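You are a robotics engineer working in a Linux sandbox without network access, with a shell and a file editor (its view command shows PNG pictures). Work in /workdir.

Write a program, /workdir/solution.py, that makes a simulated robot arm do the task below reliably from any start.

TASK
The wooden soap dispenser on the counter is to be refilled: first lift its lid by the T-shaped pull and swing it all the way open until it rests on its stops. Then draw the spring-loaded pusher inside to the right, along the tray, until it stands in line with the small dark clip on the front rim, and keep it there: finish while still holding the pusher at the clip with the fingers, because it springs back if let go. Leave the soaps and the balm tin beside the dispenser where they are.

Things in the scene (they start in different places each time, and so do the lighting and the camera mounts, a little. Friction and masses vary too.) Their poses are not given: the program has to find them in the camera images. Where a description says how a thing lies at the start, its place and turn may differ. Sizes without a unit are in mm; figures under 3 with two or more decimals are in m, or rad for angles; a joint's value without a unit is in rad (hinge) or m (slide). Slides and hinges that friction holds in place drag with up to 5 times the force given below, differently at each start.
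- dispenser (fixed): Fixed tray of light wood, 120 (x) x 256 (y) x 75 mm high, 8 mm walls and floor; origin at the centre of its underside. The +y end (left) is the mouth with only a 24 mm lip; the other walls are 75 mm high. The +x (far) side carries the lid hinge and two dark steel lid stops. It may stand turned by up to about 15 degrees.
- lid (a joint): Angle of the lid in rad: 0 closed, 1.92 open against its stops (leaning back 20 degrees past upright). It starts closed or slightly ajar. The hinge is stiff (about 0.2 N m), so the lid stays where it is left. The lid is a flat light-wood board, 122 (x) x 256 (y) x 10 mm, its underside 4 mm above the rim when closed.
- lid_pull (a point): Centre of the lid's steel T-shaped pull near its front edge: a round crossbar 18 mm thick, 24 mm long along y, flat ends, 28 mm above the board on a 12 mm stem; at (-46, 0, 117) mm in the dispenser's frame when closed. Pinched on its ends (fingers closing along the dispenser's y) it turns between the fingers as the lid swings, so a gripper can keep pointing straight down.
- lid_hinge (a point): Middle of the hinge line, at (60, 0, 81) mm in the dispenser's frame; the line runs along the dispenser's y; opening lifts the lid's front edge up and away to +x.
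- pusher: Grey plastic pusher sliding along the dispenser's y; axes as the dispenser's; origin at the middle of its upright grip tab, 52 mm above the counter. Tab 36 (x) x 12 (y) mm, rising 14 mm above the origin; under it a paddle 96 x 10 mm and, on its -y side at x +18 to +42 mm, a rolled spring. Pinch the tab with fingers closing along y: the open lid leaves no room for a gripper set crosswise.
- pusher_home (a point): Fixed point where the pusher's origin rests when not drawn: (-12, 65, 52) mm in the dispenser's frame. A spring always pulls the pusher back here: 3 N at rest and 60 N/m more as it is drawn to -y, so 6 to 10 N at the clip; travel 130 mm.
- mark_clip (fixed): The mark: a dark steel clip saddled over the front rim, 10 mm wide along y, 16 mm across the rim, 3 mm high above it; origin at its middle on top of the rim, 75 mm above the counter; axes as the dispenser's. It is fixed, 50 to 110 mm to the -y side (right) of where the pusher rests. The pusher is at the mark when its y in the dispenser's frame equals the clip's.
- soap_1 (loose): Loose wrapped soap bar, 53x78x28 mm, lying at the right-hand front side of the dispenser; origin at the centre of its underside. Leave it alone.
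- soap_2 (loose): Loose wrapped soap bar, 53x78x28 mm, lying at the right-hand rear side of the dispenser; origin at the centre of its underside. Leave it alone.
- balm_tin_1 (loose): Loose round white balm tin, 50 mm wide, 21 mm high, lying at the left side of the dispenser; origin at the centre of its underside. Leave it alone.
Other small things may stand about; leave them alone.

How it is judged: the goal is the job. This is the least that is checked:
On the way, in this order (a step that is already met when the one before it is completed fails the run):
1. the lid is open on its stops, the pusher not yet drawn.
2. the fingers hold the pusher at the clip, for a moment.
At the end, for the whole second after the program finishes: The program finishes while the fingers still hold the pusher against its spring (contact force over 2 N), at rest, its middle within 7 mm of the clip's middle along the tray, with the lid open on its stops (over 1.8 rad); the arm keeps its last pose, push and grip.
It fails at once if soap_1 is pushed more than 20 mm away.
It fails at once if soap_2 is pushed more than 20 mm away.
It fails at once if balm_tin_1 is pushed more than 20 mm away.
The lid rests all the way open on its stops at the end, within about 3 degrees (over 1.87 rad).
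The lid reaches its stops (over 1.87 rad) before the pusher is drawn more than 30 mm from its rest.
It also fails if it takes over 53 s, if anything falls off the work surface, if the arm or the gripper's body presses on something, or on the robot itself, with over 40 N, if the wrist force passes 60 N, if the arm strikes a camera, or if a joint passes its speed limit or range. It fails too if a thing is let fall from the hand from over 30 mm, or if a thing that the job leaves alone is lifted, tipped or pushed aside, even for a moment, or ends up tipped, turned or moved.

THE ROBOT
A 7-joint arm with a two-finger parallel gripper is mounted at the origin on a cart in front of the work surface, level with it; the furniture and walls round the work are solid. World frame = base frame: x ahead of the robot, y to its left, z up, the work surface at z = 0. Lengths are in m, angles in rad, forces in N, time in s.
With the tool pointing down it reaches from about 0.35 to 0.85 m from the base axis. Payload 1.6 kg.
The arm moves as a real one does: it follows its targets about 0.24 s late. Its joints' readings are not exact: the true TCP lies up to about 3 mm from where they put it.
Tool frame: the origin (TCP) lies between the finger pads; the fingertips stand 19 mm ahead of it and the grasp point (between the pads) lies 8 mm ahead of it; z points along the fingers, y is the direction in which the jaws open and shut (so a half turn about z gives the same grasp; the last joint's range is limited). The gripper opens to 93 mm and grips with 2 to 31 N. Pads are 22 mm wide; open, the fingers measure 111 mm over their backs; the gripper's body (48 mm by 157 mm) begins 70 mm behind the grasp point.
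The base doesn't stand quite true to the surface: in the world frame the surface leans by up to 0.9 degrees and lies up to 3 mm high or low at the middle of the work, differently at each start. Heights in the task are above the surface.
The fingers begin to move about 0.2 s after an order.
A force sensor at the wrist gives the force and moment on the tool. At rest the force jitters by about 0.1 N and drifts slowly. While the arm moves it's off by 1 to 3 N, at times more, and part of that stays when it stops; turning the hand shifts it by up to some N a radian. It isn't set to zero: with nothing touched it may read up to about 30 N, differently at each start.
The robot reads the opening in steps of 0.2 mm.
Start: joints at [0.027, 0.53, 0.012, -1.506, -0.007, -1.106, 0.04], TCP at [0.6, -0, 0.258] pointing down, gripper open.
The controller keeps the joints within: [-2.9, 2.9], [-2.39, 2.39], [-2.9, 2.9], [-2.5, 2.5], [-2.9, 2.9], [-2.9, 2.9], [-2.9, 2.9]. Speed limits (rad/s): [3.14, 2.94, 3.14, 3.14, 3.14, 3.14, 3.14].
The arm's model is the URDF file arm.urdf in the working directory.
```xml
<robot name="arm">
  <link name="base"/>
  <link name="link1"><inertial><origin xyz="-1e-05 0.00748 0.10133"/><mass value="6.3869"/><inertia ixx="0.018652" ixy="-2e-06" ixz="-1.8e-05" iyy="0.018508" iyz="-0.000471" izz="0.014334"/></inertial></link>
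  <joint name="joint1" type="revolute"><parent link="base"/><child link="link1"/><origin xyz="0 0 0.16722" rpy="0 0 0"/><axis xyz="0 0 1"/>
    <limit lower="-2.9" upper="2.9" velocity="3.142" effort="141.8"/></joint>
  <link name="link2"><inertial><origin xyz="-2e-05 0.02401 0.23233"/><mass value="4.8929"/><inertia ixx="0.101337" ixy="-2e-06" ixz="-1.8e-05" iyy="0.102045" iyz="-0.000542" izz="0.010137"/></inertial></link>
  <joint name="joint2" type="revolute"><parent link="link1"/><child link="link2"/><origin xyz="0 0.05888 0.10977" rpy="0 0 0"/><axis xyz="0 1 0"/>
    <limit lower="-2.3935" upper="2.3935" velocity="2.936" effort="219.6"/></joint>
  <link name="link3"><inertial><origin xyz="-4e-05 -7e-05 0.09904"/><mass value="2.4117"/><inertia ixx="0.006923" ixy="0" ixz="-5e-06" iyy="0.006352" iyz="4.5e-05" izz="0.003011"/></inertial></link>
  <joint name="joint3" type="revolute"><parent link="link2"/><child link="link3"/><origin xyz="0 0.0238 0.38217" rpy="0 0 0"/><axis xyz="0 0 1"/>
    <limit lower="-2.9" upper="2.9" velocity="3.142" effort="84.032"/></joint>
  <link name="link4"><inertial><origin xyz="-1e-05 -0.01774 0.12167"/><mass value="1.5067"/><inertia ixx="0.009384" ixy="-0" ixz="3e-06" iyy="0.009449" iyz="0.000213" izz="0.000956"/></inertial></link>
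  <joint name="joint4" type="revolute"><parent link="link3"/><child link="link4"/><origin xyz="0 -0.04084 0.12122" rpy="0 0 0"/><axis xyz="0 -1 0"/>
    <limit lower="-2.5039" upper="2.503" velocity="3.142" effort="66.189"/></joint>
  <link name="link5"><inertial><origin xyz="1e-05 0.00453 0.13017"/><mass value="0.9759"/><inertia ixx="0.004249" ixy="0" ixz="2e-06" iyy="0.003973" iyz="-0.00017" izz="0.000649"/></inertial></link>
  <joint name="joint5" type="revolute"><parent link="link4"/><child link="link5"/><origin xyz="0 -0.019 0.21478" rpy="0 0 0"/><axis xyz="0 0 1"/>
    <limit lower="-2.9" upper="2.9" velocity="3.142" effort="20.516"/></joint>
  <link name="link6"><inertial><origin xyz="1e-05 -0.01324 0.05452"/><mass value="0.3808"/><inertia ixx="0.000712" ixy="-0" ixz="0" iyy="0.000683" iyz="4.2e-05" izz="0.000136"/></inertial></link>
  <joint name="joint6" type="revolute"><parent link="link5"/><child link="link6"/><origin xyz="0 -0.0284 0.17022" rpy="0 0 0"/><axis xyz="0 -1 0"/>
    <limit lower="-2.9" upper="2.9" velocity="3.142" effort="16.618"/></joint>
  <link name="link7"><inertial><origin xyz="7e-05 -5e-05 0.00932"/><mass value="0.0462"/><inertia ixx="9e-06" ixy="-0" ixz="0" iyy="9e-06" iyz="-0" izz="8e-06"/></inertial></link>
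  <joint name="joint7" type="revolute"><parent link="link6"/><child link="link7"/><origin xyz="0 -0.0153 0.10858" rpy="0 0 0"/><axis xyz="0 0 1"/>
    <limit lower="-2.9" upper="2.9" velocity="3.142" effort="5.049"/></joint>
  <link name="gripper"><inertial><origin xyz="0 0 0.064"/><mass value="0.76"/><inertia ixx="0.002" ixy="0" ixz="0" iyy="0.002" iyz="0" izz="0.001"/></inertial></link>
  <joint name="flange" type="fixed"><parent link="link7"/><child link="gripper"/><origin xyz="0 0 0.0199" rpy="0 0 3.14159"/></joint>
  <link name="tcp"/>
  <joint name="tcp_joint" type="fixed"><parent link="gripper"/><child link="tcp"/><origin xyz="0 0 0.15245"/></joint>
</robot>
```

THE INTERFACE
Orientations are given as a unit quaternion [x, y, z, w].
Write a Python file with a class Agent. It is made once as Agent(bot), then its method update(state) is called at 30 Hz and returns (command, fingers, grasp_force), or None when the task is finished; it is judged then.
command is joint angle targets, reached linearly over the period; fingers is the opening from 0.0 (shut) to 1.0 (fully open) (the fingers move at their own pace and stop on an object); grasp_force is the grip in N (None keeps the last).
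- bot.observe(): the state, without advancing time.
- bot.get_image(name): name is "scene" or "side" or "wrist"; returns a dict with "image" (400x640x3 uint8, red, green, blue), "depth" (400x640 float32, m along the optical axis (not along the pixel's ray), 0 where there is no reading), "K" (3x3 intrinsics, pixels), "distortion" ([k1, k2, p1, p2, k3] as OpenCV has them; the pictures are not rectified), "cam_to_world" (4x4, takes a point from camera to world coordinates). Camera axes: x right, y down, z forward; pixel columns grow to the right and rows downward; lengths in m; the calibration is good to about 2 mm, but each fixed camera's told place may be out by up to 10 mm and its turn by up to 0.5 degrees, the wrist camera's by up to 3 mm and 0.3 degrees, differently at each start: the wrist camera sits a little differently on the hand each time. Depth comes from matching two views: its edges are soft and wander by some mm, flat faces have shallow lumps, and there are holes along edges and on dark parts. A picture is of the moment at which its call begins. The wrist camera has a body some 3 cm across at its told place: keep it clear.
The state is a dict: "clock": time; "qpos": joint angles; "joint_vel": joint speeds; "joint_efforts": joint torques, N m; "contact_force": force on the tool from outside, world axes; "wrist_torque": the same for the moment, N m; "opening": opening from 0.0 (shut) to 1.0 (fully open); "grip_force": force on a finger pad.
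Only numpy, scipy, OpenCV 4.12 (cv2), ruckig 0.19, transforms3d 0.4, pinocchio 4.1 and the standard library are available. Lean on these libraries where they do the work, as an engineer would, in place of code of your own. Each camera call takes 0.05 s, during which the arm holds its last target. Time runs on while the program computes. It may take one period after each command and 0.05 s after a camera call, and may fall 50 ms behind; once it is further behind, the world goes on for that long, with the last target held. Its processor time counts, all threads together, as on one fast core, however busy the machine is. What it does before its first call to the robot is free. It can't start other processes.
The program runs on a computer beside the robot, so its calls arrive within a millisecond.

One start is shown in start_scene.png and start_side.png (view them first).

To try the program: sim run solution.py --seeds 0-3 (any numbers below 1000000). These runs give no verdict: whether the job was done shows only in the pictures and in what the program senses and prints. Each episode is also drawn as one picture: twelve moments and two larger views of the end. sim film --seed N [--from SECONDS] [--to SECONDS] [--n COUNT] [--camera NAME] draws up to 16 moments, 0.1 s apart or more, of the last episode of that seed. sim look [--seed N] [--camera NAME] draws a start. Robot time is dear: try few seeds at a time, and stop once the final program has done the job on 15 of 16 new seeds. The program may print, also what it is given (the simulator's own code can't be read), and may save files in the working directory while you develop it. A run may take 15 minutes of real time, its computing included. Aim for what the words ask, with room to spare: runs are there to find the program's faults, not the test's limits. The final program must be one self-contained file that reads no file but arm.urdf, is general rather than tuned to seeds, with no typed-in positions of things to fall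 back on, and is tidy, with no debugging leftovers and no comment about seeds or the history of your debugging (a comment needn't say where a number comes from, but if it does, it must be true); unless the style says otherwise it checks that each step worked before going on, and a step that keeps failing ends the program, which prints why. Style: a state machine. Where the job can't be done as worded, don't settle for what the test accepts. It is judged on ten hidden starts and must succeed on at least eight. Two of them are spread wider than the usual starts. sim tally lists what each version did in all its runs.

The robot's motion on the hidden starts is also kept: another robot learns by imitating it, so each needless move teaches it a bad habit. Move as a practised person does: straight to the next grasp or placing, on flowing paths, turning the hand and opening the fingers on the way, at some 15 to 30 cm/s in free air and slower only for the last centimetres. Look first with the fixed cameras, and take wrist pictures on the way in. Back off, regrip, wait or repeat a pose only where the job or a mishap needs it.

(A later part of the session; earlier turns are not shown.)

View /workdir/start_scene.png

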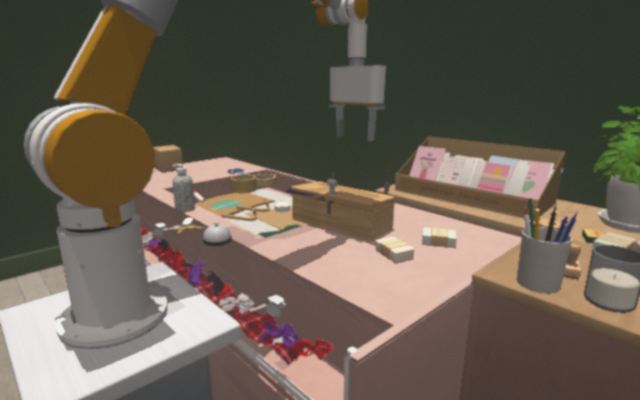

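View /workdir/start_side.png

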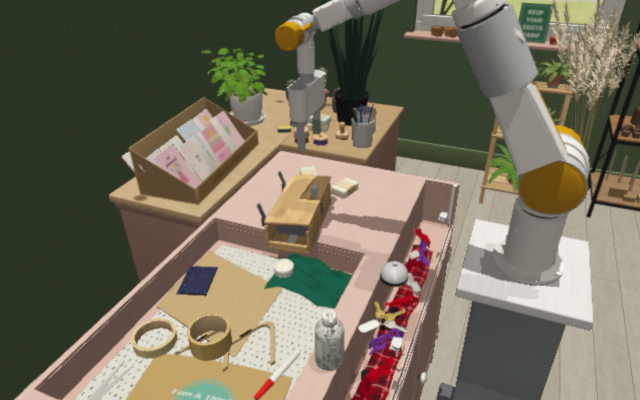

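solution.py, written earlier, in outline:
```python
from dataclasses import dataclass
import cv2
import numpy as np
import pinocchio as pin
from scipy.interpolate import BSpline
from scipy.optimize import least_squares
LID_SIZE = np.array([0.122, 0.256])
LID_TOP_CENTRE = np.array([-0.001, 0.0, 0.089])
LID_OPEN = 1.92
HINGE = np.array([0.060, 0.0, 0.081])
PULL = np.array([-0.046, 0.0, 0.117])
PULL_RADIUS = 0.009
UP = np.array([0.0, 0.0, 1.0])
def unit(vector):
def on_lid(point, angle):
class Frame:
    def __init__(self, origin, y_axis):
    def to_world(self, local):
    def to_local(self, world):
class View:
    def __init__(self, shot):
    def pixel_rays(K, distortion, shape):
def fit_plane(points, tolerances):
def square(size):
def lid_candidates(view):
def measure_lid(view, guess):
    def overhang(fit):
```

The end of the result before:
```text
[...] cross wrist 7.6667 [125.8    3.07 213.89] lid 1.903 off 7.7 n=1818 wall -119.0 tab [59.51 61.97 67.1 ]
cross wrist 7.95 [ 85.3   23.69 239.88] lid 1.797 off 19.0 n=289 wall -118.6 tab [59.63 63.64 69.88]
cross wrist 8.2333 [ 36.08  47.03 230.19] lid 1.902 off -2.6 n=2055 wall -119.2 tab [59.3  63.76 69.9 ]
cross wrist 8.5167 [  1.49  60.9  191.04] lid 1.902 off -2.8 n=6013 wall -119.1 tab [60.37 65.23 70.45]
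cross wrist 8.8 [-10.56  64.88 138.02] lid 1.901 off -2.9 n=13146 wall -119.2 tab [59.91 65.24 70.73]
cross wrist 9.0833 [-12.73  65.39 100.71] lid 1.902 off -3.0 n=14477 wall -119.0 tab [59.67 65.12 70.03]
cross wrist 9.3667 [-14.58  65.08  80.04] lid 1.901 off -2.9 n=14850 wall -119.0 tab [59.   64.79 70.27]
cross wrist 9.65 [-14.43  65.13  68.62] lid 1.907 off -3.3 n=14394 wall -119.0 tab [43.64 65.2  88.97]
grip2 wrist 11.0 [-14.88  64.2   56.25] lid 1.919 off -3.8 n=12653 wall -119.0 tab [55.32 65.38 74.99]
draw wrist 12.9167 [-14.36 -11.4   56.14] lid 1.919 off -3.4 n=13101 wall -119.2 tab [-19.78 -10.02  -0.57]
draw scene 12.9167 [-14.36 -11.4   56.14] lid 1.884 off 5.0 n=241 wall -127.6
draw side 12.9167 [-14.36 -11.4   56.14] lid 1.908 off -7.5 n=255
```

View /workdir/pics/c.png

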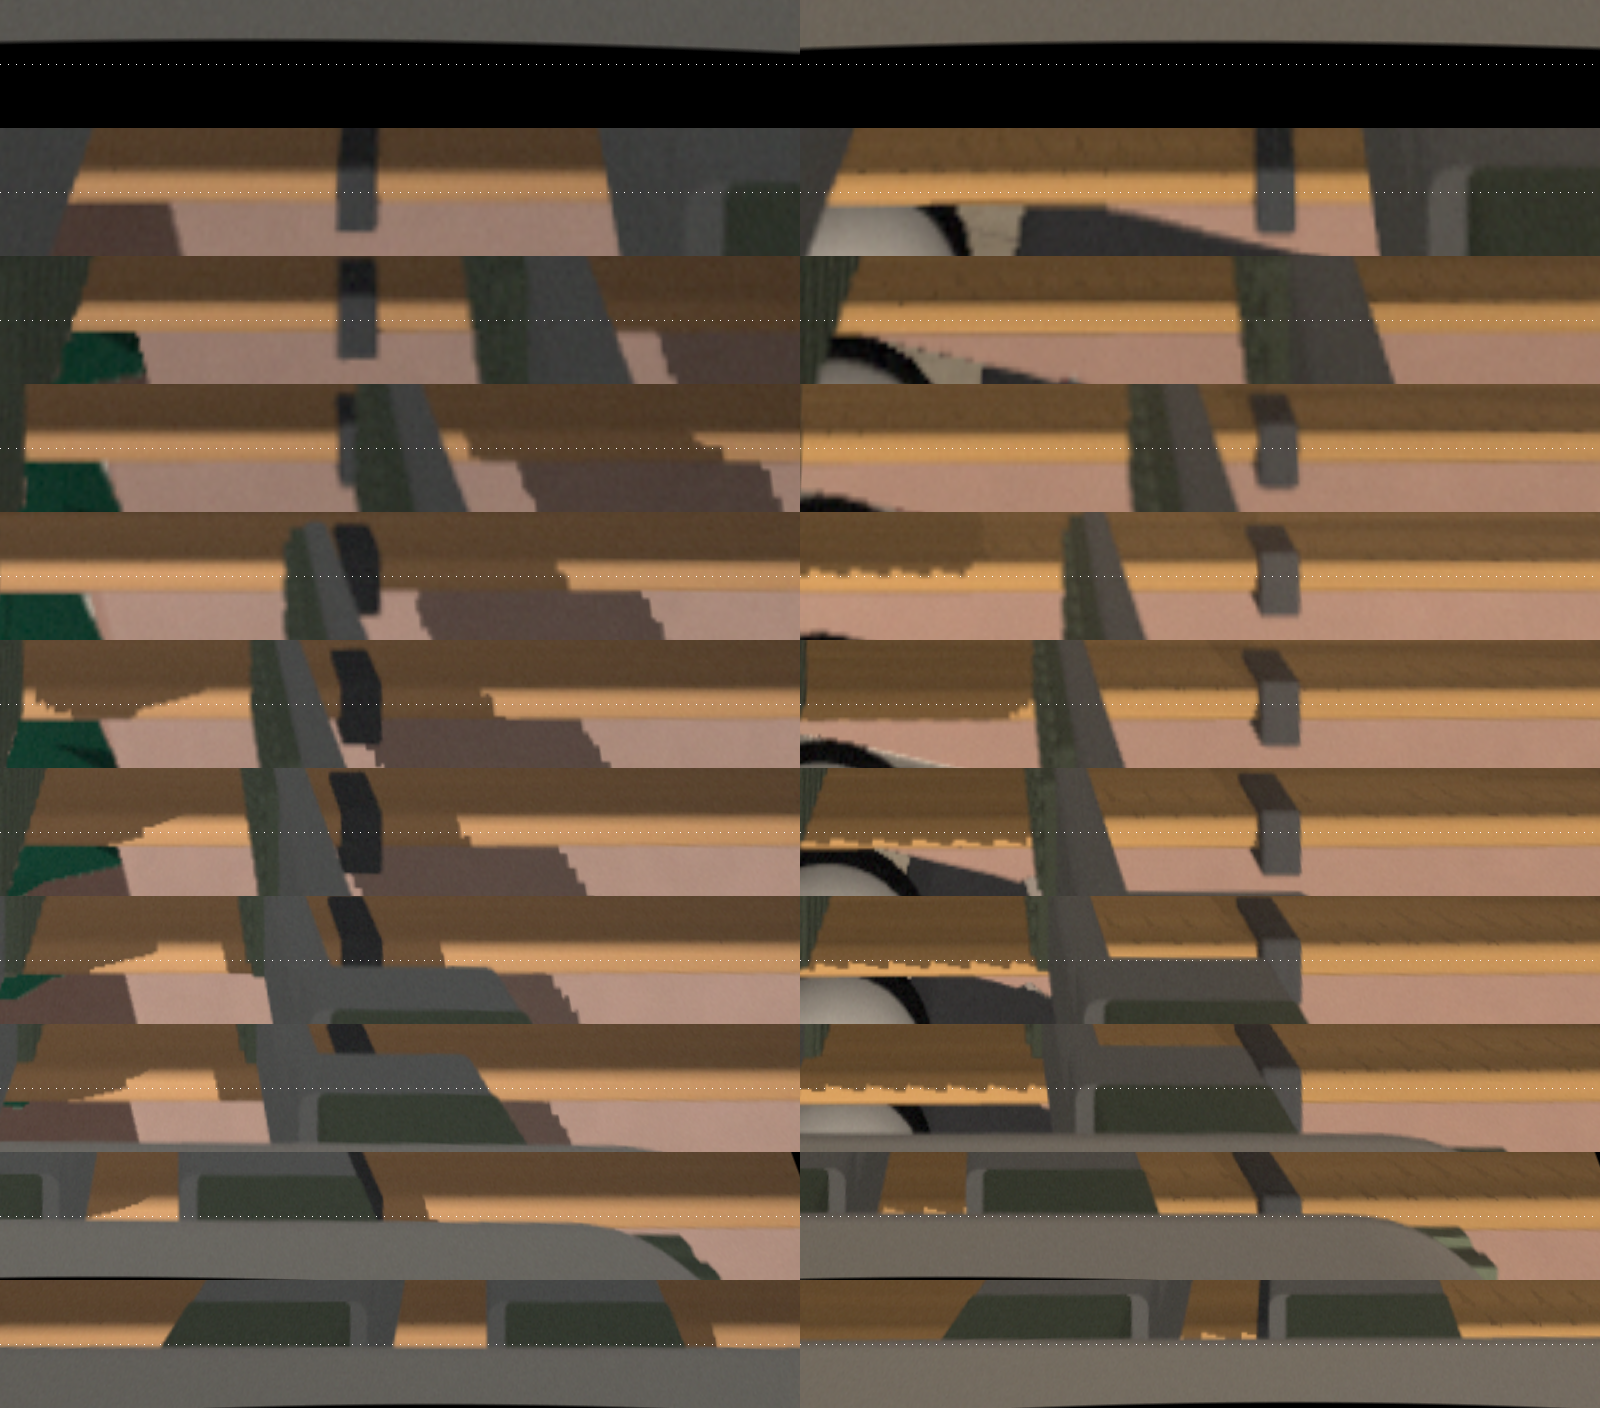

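```bash
cd /workdir; cat > solution.py <<'E'
"""Open the soap dispenser's lid, then draw its pusher to the clip and hold it there.

States: look -> reach_pull -> grip_pull -> swing_lid -> release_pull -> reach_tab -> grip_tab
-> draw_pusher -> check_pusher. A step that fails backs off and is tried again a few times.
"""
from collections import Counter
from functools import cache

import cv2
import numpy as np
import pinocchio as pin
from ruckig import InputParameter, OutputParameter, Ruckig
from scipy.interpolate import BSpline
from scipy.optimize import least_squares

cv2.setNumThreads(1)

# The dispenser, in its own frame.
LID_SIZE = np.array([0.122, 0.256])
LID_TOP_CENTRE = np.array([-0.001, 0.0, 0.089])
LID_STOP = 1.92
HINGE = np.array([0.060, 0.0, 0.081])
PULL = np.array([-0.046, 0.0, 0.117])
PULL_LENGTH = 0.024
TAB_HOME = np.array([-0.012, 0.065, 0.052])
TAB_TOP = 0.066
TAB_THICKNESS = 0.012
SPRING_PRELOAD, SPRING_RATE = 3.0, 60.0
RIM_X, RIM_Z = -0.056, 0.075
CLIP_WIDTH = 0.010
CLIP_RANGE = TAB_HOME[1] - np.array([0.110, 0.050])

# The robot.
PERIOD = 1 / 30
GRASP_AHEAD = 0.008
FULL_OPENING = 0.093
SMOOTHING_LAG = 0.11    # the part of the arm's lag that leading the targets can cancel, s
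SIDE_YIELD = 0.00045    # how far the hand gives way to a sideways load, m/N

# The plan.
UP = np.array([0.0, 0.0, 1.0])
PULL_OPENING, TAB_OPENING = 0.052, 0.044
PULL_GRIP, TAB_GRIP = 26.0, 28.0
TAB_GRASP = np.array([-0.003, 0.0, 0.004])  # from the tab's middle; keeps the camera off the lid
CLEAR_HEIGHT = 0.235    # the fingers pass over the open lid
FREE_SPEED, SWING_SPEED, DRAW_SPEED = 0.25, 0.16, 0.15
LID_OPEN_ENOUGH = LID_STOP - 0.025
CLIP_TOLERANCE = 0.0025
STOP_FORCE, BUMP_FORCE, STRAIN_FORCE = 4.0, 15.0, 42.0
MAX_TRIES = 3


# ---------------------------------------------------------------- geometry

def unit(vector):
    return vector / np.linalg.norm(vector)


def on_lid(point, angle):
    """Where a point of the closed lid is once the lid has swung by angle."""
    return HINGE + pin.rpy.rpyToMatrix(0.0, angle, 0.0) @ (point - HINGE)


def swing_of(local):
    """Angle about the hinge, counted the way the lid opens."""
    return np.arctan2(local[..., 2] - HINGE[2], HINGE[0] - local[..., 0])


def curve(*controls):
    """Points of a smooth curve from the first control point to the last."""
    degree = min(3, len(controls) - 1)
    knots = np.pad(np.linspace(0, 1, len(controls) - degree + 1), degree, mode="edge")
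    return BSpline(knots, np.array(controls), degree)(np.linspace(0, 1, 300))


class Frame:
    """The dispenser's frame in the world."""

    def __init__(self, origin, y_axis, up=UP):
        y = unit(y_axis)
        x = unit(np.cross(y, up))
        self.origin = origin
        self.axes = np.column_stack([x, y, np.cross(x, y)])
        self.yaw = np.arctan2(-y[0], y[1])

    def to_world(self, local):
        return np.asarray(local) @ self.axes.T + self.origin

    def to_local(self, world):
        return (world - self.origin) @ self.axes


# ---------------------------------------------------------------- vision

@cache
def pixel_rays(K, distortion, shape):
    """Camera-frame rays, at unit depth, of every second pixel."""
    pixels = np.ascontiguousarray(2.0 * np.indices(shape)[::-1].reshape(2, -1).T)
    xy = cv2.undistortPoints(pixels, np.reshape(K, (3, 3)), np.array(distortion))
    return np.dstack([xy.reshape(*shape, 2), np.ones(shape)])


class View:
    """A picture, with its depth as world points at half resolution."""

    def __init__(self, shot):
        self.image = shot["image"]
        self.K = np.asarray(shot["K"], float)
        self.distortion = np.asarray(shot["distortion"], float)
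        pose = np.asarray(shot["cam_to_world"])
        self.axes, self.eye = pose[:3, :3], pose[:3, 3]
        self.depth = shot["depth"][::2, ::2]
        self.valid = self.depth > 0
        self.rays = pixel_rays(tuple(self.K.flat), tuple(self.distortion), self.depth.shape) @ self.axes.T
        self.points = self.eye + self.rays * self.depth[..., None]

    def sample(self, points):
        """The colour seen at each world point, and whether the point is in plain sight."""
        in_camera = (points - self.eye) @ self.axes
        pixels = cv2.projectPoints(in_camera, np.zeros(3), np.zeros(3), self.K, self.distortion)[0]
        pixels = pixels.astype(np.float32)
        colour = cv2.remap(self.image, pixels, None, cv2.INTER_LINEAR)[:, 0]
        nearest = cv2.erode(np.where(self.valid, self.depth, np.float32(10)), square(3))
        depth = cv2.remap(nearest, pixels / 2, None, cv2.INTER_NEAREST)[:, 0]
        return colour.astype(float), depth > in_camera[:, 2] - 0.025


def square(size):
    return np.ones((size, size), np.uint8)


def fit_plane(points, tolerances):
    """Centre and upward normal of a plane, refitted to ever closer points."""
    points = inliers = points[::max(1, len(points) // 2000)]
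    for tolerance in (*tolerances, 0.0):
        centre = inliers.mean(axis=0)
        normal = np.linalg.eigh(np.cov(inliers.T))[1][:, 0]
        inliers = points[np.abs((points - centre) @ normal) < tolerance]
        if len(inliers) < 20:
            break
    return centre, normal * np.sign(normal[2])


def fit_counter(points):
    """Centre and normal of the counter top; the nominal plane if too little of it shows."""
    low = points[np.abs(points[:, 2]) < 0.03]
    if len(low) > 1000:
        counts, levels = np.histogram(low[:, 2], 15)
        level = low[np.abs(low[:, 2] - levels[counts.argmax()]) < 0.010]
        centre, normal = fit_plane(level, (0.005, 0.003, 0.002))
        if normal @ UP > np.cos(0.04):
            return centre, normal
    return np.zeros(3), UP


def lid_candidates(view):
    """Lid-high patches within reach in a fixed camera's picture, as (misfit, rough frame)."""
    points = view.points[view.valid]
    points = points[(points[:, 0] > 0.25) & (np.hypot(points[:, 0], points[:, 1]) < 0.95)]
    centre, normal = fit_counter(points)
    height = (points - centre) @ normal
    raised = points[(height > 0.072) & (height < 0.125), :2]
    if not len(raised):
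        return
    cell = 0.005
    corner = raised.min(axis=0) - 4 * cell
    cells = ((raised - corner) / cell).astype(int)
    grid = np.zeros(cells.max(axis=0)[::-1] + 5, np.uint8)
    grid[cells[:, 1], cells[:, 0]] = 1
    grid = cv2.morphologyEx(grid, cv2.MORPH_CLOSE, square(5))
    grid = cv2.morphologyEx(grid, cv2.MORPH_OPEN, cv2.getStructuringElement(cv2.MORPH_ELLIPSE, (9, 9)))
    for outline in cv2.findContours(grid, cv2.RETR_EXTERNAL, cv2.CHAIN_APPROX_SIMPLE)[0]:
        box = (cv2.boxPoints(cv2.minAreaRect(outline)).astype(float) + 0.5) * cell + corner
        short, long = sorted((box[1] - box[0], box[2] - box[1]), key=np.linalg.norm)
        size = np.linalg.norm([short, long], axis=1)
        area = cv2.contourArea(outline) * cell ** 2
        misfit = np.abs(size / LID_SIZE - 1).sum() + abs(area / LID_SIZE.prod() - 1)
        if misfit < 1.0 and abs(long[1]) > abs(long[0]):
            yield misfit, Frame(np.append(box.mean(axis=0), 0.0), np.append(long * np.sign(long[1]), 0.0))


def measure_dispenser(view, guess):
    """The frame and the lid's angle, from the nearly closed lid in a wrist picture, or None."""
    x, y, z = np.moveaxis(guess.to_local(view.points), -1, 0)
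    near = view.valid & (np.abs(x) < 0.11) & (np.abs(y) < 0.18)
    core = near & (np.abs(x) < 0.04) & (np.abs(y) < 0.10) & (z > 0.07) & (z < 0.135)
    if core.sum() < 300:
        return None
    centre, normal = fit_plane(view.points[core], (0.006, 0.003, 0.0015))
    height = (view.points - centre) @ normal
    face = cv2.morphologyEx((near & (np.abs(height) < 0.003)).astype(np.uint8), cv2.MORPH_CLOSE, square(3))
    outlines = cv2.findContours(face, cv2.RETR_EXTERNAL, cv2.CHAIN_APPROX_NONE)[0]
    if not outlines:
        return None

    # Only true edges count: not the picture's border, nor the outline of anything above the lid.
    hidden = cv2.dilate((view.valid & (height > 0.008)).astype(np.uint8), square(9))
    hidden[:2] = hidden[-2:] = hidden[:, :2] = hidden[:, -2:] = 1
    outline = max(outlines, key=cv2.contourArea)[:, 0]
    outline = outline[hidden[outline[:, 1], outline[:, 0]] == 0]
    if len(outline) < 200:
        return None
    rays = view.rays[outline[:, 1], outline[:, 0]]
    edge = view.eye + rays * ((centre - view.eye) @ normal / (rays @ normal))[:, None]
    across = unit(np.cross(guess.axes[:, 1], normal))
    basis = np.array([across, np.cross(normal, across)])
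    flat = (edge - centre) @ basis.T

    # Fit the lid's rectangle: centre, turn, and how much the soft depth edges shrink it.
    def in_rectangle(fit):
        c, s = np.cos(fit[2]), np.sin(fit[2])
        return (flat - fit[:2]) @ np.array([[c, -s], [s, c]])

    def residuals(fit):
        return (np.abs(in_rectangle(fit)) - LID_SIZE / 2).max(axis=1) + fit[3]

    start = np.append(basis @ (view.points[face > 0].mean(axis=0) - centre), [0.0, 0.002])
    fit = least_squares(residuals, start, loss="soft_l1", f_scale=0.001, x_scale=[1, 1, 10, 1], max_nfev=20)
    fitted = in_rectangle(fit.x)[np.abs(fit.fun) < 0.003]
    per_side = (np.hstack([fitted, -fitted]) > np.tile(LID_SIZE / 2 - 0.006, 2)).sum(axis=0)
    if len(fitted) < 0.75 * len(flat) or per_side.min() < 15 or abs(fit.x[3]) > 0.006:
        return None
    along = np.array([-np.sin(fit.x[2]), np.cos(fit.x[2])]) @ basis
    frame = Frame(np.zeros(3), along, fit_counter(view.points[view.valid])[1])
    angle = np.arctan2(normal @ frame.axes[:, 0], normal @ frame.axes[:, 2])
    frame.origin = centre + fit.x[:2] @ basis - frame.axes @ on_lid(LID_TOP_CENTRE, angle)
    return frame, angle


def measure_lid_angle(view, frame):
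    """The lid's angle from whichever face of it a wrist picture shows, or None."""
    local = frame.to_local(view.points[view.depth > 0.12])  # nearer readings are unreliable
    radius = np.hypot(local[:, 0] - HINGE[0], local[:, 2] - HINGE[2])
    swing = swing_of(local)
    aside = np.abs(local[:, 1])
    swept = (radius > 0.03) & (radius < 0.115) & (aside > 0.04) & (aside < 0.12) & (swing > -0.05) & (swing < 2.3)
    if swept.sum() < 300:
        return None
    rough = np.median(swing[swept])
    board = (local[swept] - HINGE) @ pin.rpy.rpyToMatrix(0.0, rough, 0.0)
    board = board[np.abs(board[:, 2]) < 0.012]
    if len(board) < 300:
        return None
    normal = fit_plane(board, (0.005, 0.003, 0.0015))[1]
    return rough + np.arctan2(normal[0], normal[2])


def measure_tab(view, frame, expected_y):
    """The y of the pusher's tab (with the fingertips, if they pinch it), or None."""
    local = frame.to_local(view.points[view.valid])
    offset = np.abs(local - [TAB_HOME[0] + 0.004, expected_y, TAB_TOP - 0.002])
    top = local[(offset < [0.012, 0.018, 0.006]).all(axis=1)]
    return np.median(top[:, 1]) if len(top) > 20 else None


def measure_clip(view, frame):
    """The y of the clip, a grey gap in the wood colour of the front rim, or None."""
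    step = 0.0005
    ys = np.arange(CLIP_RANGE[0] - 0.02, CLIP_RANGE[1] + 0.02, step)
    rim = np.column_stack([np.full_like(ys, RIM_X + 0.001), ys, np.full_like(ys, RIM_Z + 0.002)])
    colour, in_sight = view.sample(frame.to_world(rim))
    if in_sight.sum() < 30:
        return None
    warmth = (colour[:, 0] - colour[:, 2]) / (colour[:, 0] + colour[:, 2] + 10)  # alike in light and shadow
    grey = warmth < 0.5 * np.percentile(warmth[in_sight], 75)
    for first, end in np.flatnonzero(np.diff(grey, prepend=False, append=False)).reshape(-1, 2):
        flanked = first >= 4 and end + 4 <= len(ys) and in_sight[first - 4:end + 4].all()
        if flanked and abs((end - first) * step - CLIP_WIDTH) < 0.0035:
            return ys[first:end].mean()
    return None


# ---------------------------------------------------------------- motion

class Arm:
    """Kinematics of the grasp point, with the hand pointing straight down."""

    def __init__(self, qpos):
        self.model = pin.buildModelFromUrdf("arm.urdf")
        self.data = self.model.createData()
        self.tcp = self.model.getFrameId("tcp")
        self.q = np.array(qpos, float)

    def pose(self, qpos):
        """The grasp point and the hand's yaw."""
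        pin.framesForwardKinematics(self.model, self.data, np.asarray(qpos, float))
        tool = self.data.oMf[self.tcp]
        axes = tool.rotation
        return tool.translation + GRASP_AHEAD * axes[:, 2], np.arctan2(axes[1, 0], axes[0, 0])

    def command(self, point, yaw):
        """Joint targets for the next period, led so that the arm does not cut curves."""
        axes = pin.rpy.rpyToMatrix(np.pi, 0.0, yaw)
        goal = point - GRASP_AHEAD * axes[:, 2]
        q = self.q
        for _ in range(3):
            J = pin.computeFrameJacobian(self.model, self.data, q, self.tcp, pin.LOCAL_WORLD_ALIGNED)
            tool = pin.updateFramePlacement(self.model, self.data, self.tcp)
            error = np.append(goal - tool.translation, pin.log3(axes @ tool.rotation.T))
            q = q + J.T @ np.linalg.solve(J @ J.T + 4e-4 * np.eye(6), error)
        velocity = (q - self.q) / PERIOD
        velocity /= max(1.0, np.max(np.abs(velocity) / (0.5 * self.model.velocityLimit)))
        self.q = self.q + PERIOD * velocity
        return np.clip(self.q + SMOOTHING_LAG * velocity,
                       self.model.lowerPositionLimit + 0.05, self.model.upperPositionLimit - 0.05)


class Ramp:
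    """Jerk-limited motion of a few values from zero towards targets that may change."""

    def __init__(self, speeds, accelerations):
        count = len(speeds)
        self.generator = Ruckig(count, PERIOD)
        self.input, self.output = InputParameter(count), OutputParameter(count)
        self.input.current_position = self.input.target_position = [0.0] * count
        self.input.max_velocity = speeds
        self.input.max_acceleration = accelerations
        self.input.max_jerk = [6 * a for a in accelerations]
        self.finished = False

    def step(self):
        self.generator.update(self.input, self.output)
        self.output.pass_to_input(self.input)
        self.finished = self.output.time >= self.output.trajectory.duration
        return np.array(self.output.new_position)


class Move:
    """Travel along a path, turning the hand on the way; the end can be re-aimed meanwhile.

    The last slow_length is covered at slow_speed. While hold_back is set, the move stops that
    far short of its end.
    """

    def __init__(self, path, yaws, speed, slow_length=0.0, slow_speed=0.0, hold_back=0.0):
        self.path, self.yaws, self.hold_back = path, yaws, hold_back
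        self.speed, self.slow_length, self.slow_speed = speed, slow_length, slow_speed
        self.distances = np.append(0.0, np.cumsum(np.linalg.norm(np.diff(path, axis=0), axis=1)))
        self.length = self.remaining = self.distances[-1]
        self.travel = Ramp([speed], [0.7])
        self.shift = Ramp([0.08, 0.08, 0.08, 0.5], [0.4, 0.4, 0.4, 2.0])

    def aim(self, point, yaw):
        """Shift the end to a measured pose, and go all the way."""
        self.shift.input.target_position = [*(point - self.path[-1]), yaw - self.yaws[1]]
        self.hold_back = 0.0

    @property
    def finished(self):
        return self.remaining < self.hold_back + 1e-5 and self.shift.finished

    def step(self):
        if self.hold_back:
            short, speed, end_speed = self.hold_back, self.speed, 0.0
        elif self.remaining > self.slow_length or not self.slow_length:
            short, speed, end_speed = self.slow_length, self.speed, self.slow_speed
        else:
            short, speed, end_speed = 0.0, self.slow_speed, 0.0
        self.travel.input.target_position = [self.length - short]
        self.travel.input.target_velocity = [end_speed]
        self.travel.input.max_velocity = [speed]
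        distance, shift = self.travel.step()[0], self.shift.step()
        self.remaining = self.length - distance
        point = np.array([np.interp(distance, self.distances, axis) for axis in self.path.T])
        turned = (1 - np.cos(np.pi * min(1.0, distance / (0.75 * self.length)))) / 2
        return point + shift[:3], self.yaws[0] + turned * (self.yaws[1] - self.yaws[0]) + shift[3]


# ---------------------------------------------------------------- the state machine

class GiveUp(Exception):
    """A step has failed too often."""


class Agent:
    """Each state is a generator that yields once per period and returns the next state."""

    def __init__(self, bot):
        self.bot = bot
        self.state = bot.observe()
        self.arm = Arm(self.state["qpos"])
        self.target, self.yaw = self.arm.pose(self.state["qpos"])
        self.hand = self.target
        self.opening, self.grip = FULL_OPENING, PULL_GRIP
        self.force_zero = np.array(self.state["contact_force"])
        self.frame = None
        self.frame_is_exact = False
        self.lid_angle = 0.1
        self.clip_y = None
        self.tab_y = TAB_HOME[1]
        self.failures = Counter()
        self.machine = self.run()

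    def update(self, state):
        self.state = state
        self.hand = self.arm.pose(state["qpos"])[0]
        if not next(self.machine, False):
            return None
        return self.arm.command(self.target, self.yaw), self.opening / FULL_OPENING, self.grip

    def run(self):
        step = self.look
        try:
            while step:
                step = yield from step()
        except GiveUp as reason:
            print(f"Stopped: {reason}")

    # ---- senses and small actions

    @property
    def force(self):
        return np.asarray(self.state["contact_force"]) - self.force_zero

    @property
    def gap(self):
        return self.state["opening"] * FULL_OPENING

    @property
    def local_hand(self):
        return self.frame.to_local(self.hand)

    def picture(self, camera="wrist"):
        return View(self.bot.get_image(camera))

    def holds(self, width):
        return abs(self.gap - width) < 0.004 and self.state["grip_force"] > 0.5 * self.grip

    def retry(self, reason, next_state):
        self.failures[reason] += 1
        if self.failures[reason] >= MAX_TRIES:
            raise GiveUp(f"{reason}, {MAX_TRIES} times")
        print(f"Trying again: {reason}")
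        return next_state

    def wait(self, seconds, until=lambda: False):
        """Keep the target until the condition is met (True) or the time is up (False)."""
        deadline = self.state["clock"] + seconds
        while not until():
            if self.state["clock"] >= deadline:
                return False
            yield True
        return True

    def advance(self, move):
        self.target, self.yaw = move.step()
        yield True

    def travel(self, path, speed):
        move = Move(path, (self.yaw, self.yaw), speed)
        while not move.finished:
            yield from self.advance(move)

    def pinch(self, width, grip):
        """Close the fingers; True if they hold something of this width."""
        self.opening, self.grip = 0.0, grip
        return (yield from self.wait(1.2, lambda: self.holds(width)))

    def let_go(self, opening):
        """Open the fingers; True once they are on their way."""
        self.opening = opening
        parted = min(self.gap + 0.004, opening - 0.002)
        return (yield from self.wait(1.0, lambda: self.gap > parted))

    def back_off(self, opening):
        """After a mishap: let go and rise until the fingers are above the lid's sweep."""
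        yield from self.let_go(opening)
        rise = max(0.02, CLEAR_HEIGHT - self.frame.to_local(self.target)[2])
        yield from self.travel(curve(self.target, self.target + rise * UP), FREE_SPEED)

    def pull_at(self, angle):
        return self.frame.to_world(on_lid(PULL, angle))

    def tab_grasp(self):
        return self.frame.to_world([TAB_HOME[0], self.tab_y, TAB_HOME[2]] + TAB_GRASP)

    def sight_lid(self):
        """Update what is known of the lid from a wrist picture; True if it was made out."""
        view = self.picture()
        if self.frame_is_exact:
            angle = measure_lid_angle(view, self.frame)
            found = None if angle is None else (self.frame, angle)
        else:
            found = measure_dispenser(view, self.frame)
        if found:
            self.frame, self.lid_angle = found
        return found is not None

    def sight_tray(self):
        """Update the clip, the tab and the lid from a wrist picture; True if all are known."""
        view = self.picture()
        clip_y = measure_clip(view, self.frame)
        tab_y = measure_tab(view, self.frame, TAB_HOME[1])
        angle = measure_lid_angle(view, self.frame)
        self.clip_y = self.clip_y if clip_y is None else clip_y
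        if self.clip_y is None or tab_y is None or angle is None:
            return False
        self.tab_y, self.lid_angle = tab_y, angle
        return True

    # ---- states

    def look(self):
        """Find the dispenser roughly with the fixed cameras."""
        views = [self.picture(camera) for camera in ("scene", "side")]
        candidates = [candidate for view in views for candidate in lid_candidates(view)]
        if not candidates:
            yield from self.wait(0.2)
            return self.retry("the fixed cameras show no dispenser", self.look)
        self.frame = min(candidates, key=lambda candidate: candidate[0])[1]
        return self.reach_pull

    def reach_pull(self):
        """Come down over the pull, correcting the aim from wrist pictures on the way."""
        goal = self.pull_at(self.lid_angle)
        above = np.append(goal[:2], max(self.target[2] - 0.01, goal[2] + 0.09))
        move = Move(curve(self.target, above, goal + 0.08 * UP, goal), (self.yaw, self.frame.yaw),
                    FREE_SPEED, slow_length=0.02, slow_speed=0.07, hold_back=0.045)
        self.opening = PULL_OPENING
        picture_heights = [np.inf, 0.075]
        while not move.finished:
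            offset = self.hand - goal
            if picture_heights and np.hypot(*offset[:2]) < 0.04 and offset[2] < picture_heights[0]:
                picture_heights.pop(0)
                if self.sight_lid():
                    goal = self.pull_at(self.lid_angle)
                    move.aim(goal, self.frame.yaw)
            if self.force[2] > BUMP_FORCE:
                yield from self.back_off(PULL_OPENING)
                return self.retry("the fingers met something on the way to the pull", self.reach_pull)
            yield from self.advance(move)
        if move.hold_back:
            yield from self.back_off(PULL_OPENING)
            return self.retry("the wrist camera did not make out the lid", self.reach_pull)
        return self.grip_pull

    def grip_pull(self):
        if not (yield from self.pinch(PULL_LENGTH, PULL_GRIP)):
            yield from self.back_off(PULL_OPENING)
            return self.retry("the fingers missed the pull", self.reach_pull)
        self.frame_is_exact = True
        return self.swing_lid

    def swing_lid(self):
        """Carry the pull round the hinge until the stops are felt and the lid is seen on them.

        The pull creeps in the pads as it turns, so the arc runs on past the stops' angle.
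        """
        radius = np.linalg.norm(PULL - HINGE)
        overrun = 0.16
        start = min(self.lid_angle, LID_STOP - 0.03)
        arc = np.array([self.pull_at(angle) for angle in np.linspace(start, LID_STOP + overrun, 200)])
        move = Move(arc - arc[0] + self.target, (self.yaw, self.yaw), SWING_SPEED,
                    slow_length=overrun * radius, slow_speed=0.025)
        drags = []
        while not move.finished and self.holds(PULL_LENGTH) and np.linalg.norm(self.force) < STRAIN_FORCE:
            swing = swing_of(self.local_hand)
            drags.append(-self.force @ self.frame.axes @ [np.sin(swing), 0.0, np.cos(swing)])
            at_stops = swing - swing_of(PULL) > LID_STOP - 0.03
            if at_stops and drags[-1] > np.median(drags[-15:]) + STOP_FORCE:
                if self.sight_lid() and self.lid_angle > LID_OPEN_ENOUGH:
                    return self.release_pull
            yield from self.advance(move)
        yield from self.wait(0.2)
        if self.sight_lid() and self.lid_angle > LID_OPEN_ENOUGH:
            return self.release_pull
        yield from self.back_off(PULL_OPENING)
        return self.retry("the lid did not reach its stops", self.reach_pull)

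    def release_pull(self):
        if not (yield from self.let_go(TAB_OPENING)):
            return self.retry("the fingers did not open", self.release_pull)
        return self.reach_tab

    def reach_tab(self):
        """Pass over the lid's edge and down to the tab, finding clip and tab on the way.

        A finger hides part of the rim, but a different part in each of the pictures.
        """
        start, goal = self.frame.to_local(self.target), self.frame.to_local(self.tab_grasp())
        lid_edge_x = on_lid(LID_TOP_CENTRE - [LID_SIZE[0] / 2, 0.0, 0.0], LID_STOP)[0]
        over = [[start[0], 0.0, CLEAR_HEIGHT - 0.025],
                [lid_edge_x, 0.0, CLEAR_HEIGHT + 0.005],
                [lid_edge_x - 0.07, goal[1] / 2, CLEAR_HEIGHT]] if start[0] > HINGE[0] else []
        controls = self.frame.to_world([start, *over, goal + 0.13 * UP, goal + 0.06 * UP, goal])
        move = Move(curve(*controls), (self.yaw, self.frame.yaw),
                    FREE_SPEED, slow_length=0.022, slow_speed=0.07, hold_back=0.045)
        picture_heights = [0.18, 0.14]
        while not move.finished:
            x, _, z = self.local_hand
            if over and x < lid_edge_x:
                over = []
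                self.clip_y = measure_clip(self.picture(), self.frame)
            elif move.hold_back and picture_heights and x < HINGE[0] and z < picture_heights[0]:
                picture_heights.pop(0)
                if self.sight_tray() and self.lid_angle > LID_OPEN_ENOUGH:
                    move.aim(self.tab_grasp(), self.frame.yaw)
            if self.force[2] > BUMP_FORCE and x < HINGE[0]:
                yield from self.back_off(TAB_OPENING)
                return self.retry("the fingers met something on the way to the tab", self.reach_tab)
            yield from self.advance(move)
        if not move.hold_back:
            return self.grip_tab
        yield from self.back_off(TAB_OPENING)
        if self.lid_angle <= LID_OPEN_ENOUGH:
            return self.retry("the lid came off its stops", self.reach_pull)
        return self.retry("the wrist camera did not make out clip and tab", self.survey_tray)

    def survey_tray(self):
        """After a mishap: look from in front of the rim, where no finger hides it."""
        lookout = self.frame.to_world([RIM_X + 0.01, CLIP_RANGE.mean(), CLEAR_HEIGHT])
        yield from self.travel(curve(self.target, lookout), FREE_SPEED)
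        yield from self.wait(0.2)
        self.sight_tray()
        return self.reach_tab

    def grip_tab(self):
        if (yield from self.pinch(TAB_THICKNESS, TAB_GRIP)):
            hand_y = self.local_hand[1]
            tab_y = measure_tab(self.picture(), self.frame, hand_y)
            if tab_y is not None:
                # From here on, where the tab would be if the hand stood exactly on its target.
                self.tab_y = tab_y + self.frame.to_local(self.target)[1] - hand_y
                return self.draw_pusher
        yield from self.back_off(TAB_OPENING)
        return self.retry("the fingers missed the tab", self.reach_tab)

    def draw_pusher(self):
        """Draw along the tray, further by as much as the arm will give way to the spring."""
        spring = SPRING_PRELOAD + SPRING_RATE * (TAB_HOME[1] - self.clip_y)
        yield from self.slide(self.clip_y - self.tab_y - SIDE_YIELD * spring)
        return self.check_pusher

    def slide(self, distance):
        yield from self.travel(curve(self.target, self.target + distance * self.frame.axes[:, 1]), DRAW_SPEED)

    def check_pusher(self):
        """Finish once the held tab is seen at rest in line with the clip."""
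        yield from self.wait(0.2)
        yield from self.wait(0.6, lambda: np.abs(self.state["joint_vel"]).max() < 0.008)
        tab_y = measure_tab(self.picture(), self.frame, self.local_hand[1])
        if not self.holds(TAB_THICKNESS):
            yield from self.back_off(TAB_OPENING)
            return self.retry("the tab slipped from the fingers", self.reach_tab)
        if tab_y is None:
            return self.retry("the wrist camera did not make out the held tab", self.check_pusher)
        error = self.clip_y - tab_y
        if abs(error) > CLIP_TOLERANCE:
            again = self.retry("the pusher is not in line with the clip", self.check_pusher)
            yield from self.slide(error)
            return again
        print(f"Done: lid at {self.lid_angle:.2f} rad, pusher held {abs(error) * 1000:.1f} mm from the clip")
        return None
E
cat > tail.py <<'E'

import pickle, time
_A=Agent
class _Bot:
    def __init__(s,b): s.b=b; s.shots=[]; s.a=None
    def observe(s): return s.b.observe()
    def get_image(s,n):
        sh=s.b.get_image(n); s.shots.append((s.a.ph(),n,s.a.state['clock'],sh,s.a.hand,None)); return sh
class Agent(_A):
    def __init__(s,bot):
        b=_Bot(bot); b.a=s; s.log=[]; super().__init__(b)
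    def ph(s):
        try: return s.machine.gi_frame.f_locals['step'].__name__
        except Exception: return 'end'
    def update(s,st):
        r=super().update(st)
        s.log.append((s.ph(),st,s.target,s.hand,None if r is None else r[0]))
        if r is None:
            s.bot.get_image('scene');s.bot.get_image('side')
            fn=f'/workdir/data/run_{time.time():.2f}.pkl';print(fn,s.frame.origin.round(3),round(np.degrees(s.frame.yaw),1),'clip',s.clip_y,'lid',s.lid_angle)
            pickle.dump((s.log,s.bot.shots,(s.frame.origin,s.frame.axes[:,1],s.frame.axes[:,2])),open(fn,'wb'))
        return r
E
cat > t4.py <<'E'
import pickle,glob,time
from solution import *
for f in sorted(glob.glob('data/run*'))[:2]:
    log,shots,fr=pickle.load(open(f,'rb'));F=Frame(*fr)
    for ph,n,ck,sh,h,_ in shots:
        if n!='wrist':continue
        t=time.time();v=View(sh)
        if ph=='reach':
            F,a=measure_dispenser(v,F);print(F.origin,F.yaw,F.axes[:,2],a,time.time()-t);continue
        print(ph,(F.to_local(h)*1e3).round(),measure_clip(v,F),measure_tab(v,F,F.to_local(h)[1] if ph in('draw','grip2') else .065),measure_lid_angle(v,F),round(time.time()-t,3))
for f in sorted(glob.glob('data/cap*')):
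    d=pickle.load(open(f,'rb'));print([(round(m,2),fr.origin.round(3)) for n in('scene','side') for m,fr in lid_candidates(View(d[n]))])
m=Move(curve(np.zeros(3),np.array([.2,0,0])),(0,0),.25,.02,.07,.045);p=[]
while not m.finished:
    if len(p)==15:m.aim(np.array([.2,0,0]),0)
    p.append(m.step()[0][0])
print((np.diff(p)*30).round(2))
E
OMP_NUM_THREADS=1 python3 t4.py
```

```text
[0.55657826 0.00933417 0.00258698] -0.24800736000343068 [ 7.83320408e-04 -1.03859393e-02  9.99945758e-01] 0.006143409886265284 0.20597219467163086
[0.55622823 0.00930142 0.00264764] -0.2480207678684751 [ 8.31450742e-04 -1.05543935e-02  9.99943955e-01] 0.00617875643120391 0.05066514015197754
grip [-46.   1. 118.] None None 0.004526318435389212 0.036
release [132.  -1. 166.] None None 1.8829292801369226 0.049
cross [125.   3. 214.] 0.011000000000000065 None 1.8813526844074082 0.033
cross [ 84.  24. 240.] 0.010750000000000065 0.06418344436555536 None 0.034
cross [ 34.  48. 230.] None 0.064634915595678 1.8821759087444319 0.032
cross [ -1.  62. 191.] None 0.06512195043251635 1.883178219201111 0.037
cross [-12.  65. 138.] 0.010000000000000064 0.06486978674191766 1.8829492602520075 0.028
cross [-14.  65. 100.] 0.010000000000000064 0.06437099699477411 0.9363340054375634 0.019
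cross [-15.  65.  80.] None 0.06426524673768183 0.9300010463378986 0.021
cross [-15.  66.  68.] None 0.0646292078929339 0.615960387118064 0.019
grip2 [-15.  66.  56.] None 0.06458154042136359 0.13259975700414445 0.017
draw [-14. -11.  56.] None -0.012369686486523252 None 0.017
[0.46838793 0.10780637 0.00145876] 0.21650147014810295 [0.01374746 0.00238359 0.99990266] 0.1517467177742077 0.03185462951660156
[0.46771025 0.10816913 0.00159331] 0.2164326424414121 [0.01358311 0.00134125 0.99990685] 0.1502443429369239 0.028888225555419922
grip [-39.  -1. 133.] None None 0.14796777183946788 0.022
release [131.   1. 166.] None None 1.8897259254874894 0.024
cross [124.   3. 215.] -0.01874999999999996 0.0620958360572383 1.8883817241687029 0.023
cross [ 83.  24. 240.] None 0.06362183023360982 None 0.02
cross [ 34.  47. 230.] -0.01899999999999996 0.06386765637291944 1.8885111716403242 0.019
cross [ -0.  61. 190.] -0.01899999999999996 0.06526522289090472 1.8878270541251703 0.028
cross [-11.  65. 137.] -0.01899999999999996 0.065231063798945 1.8883922966961149 0.022
cross [-13.  65. 100.] -0.01874999999999996 0.06509532177175038 0.9869047192355445 0.026
cross [-15.  65.  79.] None 0.06481295515205318 0.7933120657271264 0.018
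cross [-14.  65.  68.] None 0.06461697544685392 0.6685214069945458 0.023
grip2 [-15.  64.  55.] None 0.06548886500727275 0.0984631862188522 0.018
draw [-14. -11.  55.] None -0.009963998816871307 None 0.021
[(np.float64(0.62), array([ 0.549, -0.024,  0.   ])), (np.float64(0.17), array([0.553, 0.01 , 0.   ]))]
[(np.float64(0.49), array([0.453, 0.13 , 0.   ])), (np.float64(0.16), array([0.475, 0.151, 0.   ]))]
[(np.float64(0.19), array([0.467, 0.101, 0.   ]))]
[(np.float64(0.86), array([0.586, 0.011, 0.   ])), (np.float64(0.28), array([0.594, 0.045, 0.   ]))]
[(np.float64(0.62), array([0.53 , 0.063, 0.   ])), (np.float64(0.23), array([0.551, 0.085, 0.   ]))]
[(np.float64(0.79), array([0.584, 0.003, 0.   ])), (np.float64(0.28), array([0.593, 0.038, 0.   ]))]
[(np.float64(0.55), array([0.585, 0.048, 0.   ])), (np.float64(0.21), array([0.59 , 0.073, 0.   ]))]
[(np.float64(0.17), array([0.634, 0.205, 0.   ]))]
[0.01 0.01 0.03 0.05 0.07 0.09 0.12 0.14 0.16 0.19 0.21 0.23 0.24 0.25
 0.25 0.25 0.25 0.25 0.25 0.25 0.25 0.25 0.24 0.23 0.21 0.19 0.16 0.14
 0.12 0.1  0.09 0.08 0.07 0.07 0.07 0.07 0.07 0.07 0.07 0.06 0.05 0.04
 0.02 0.01 0.  ]
```

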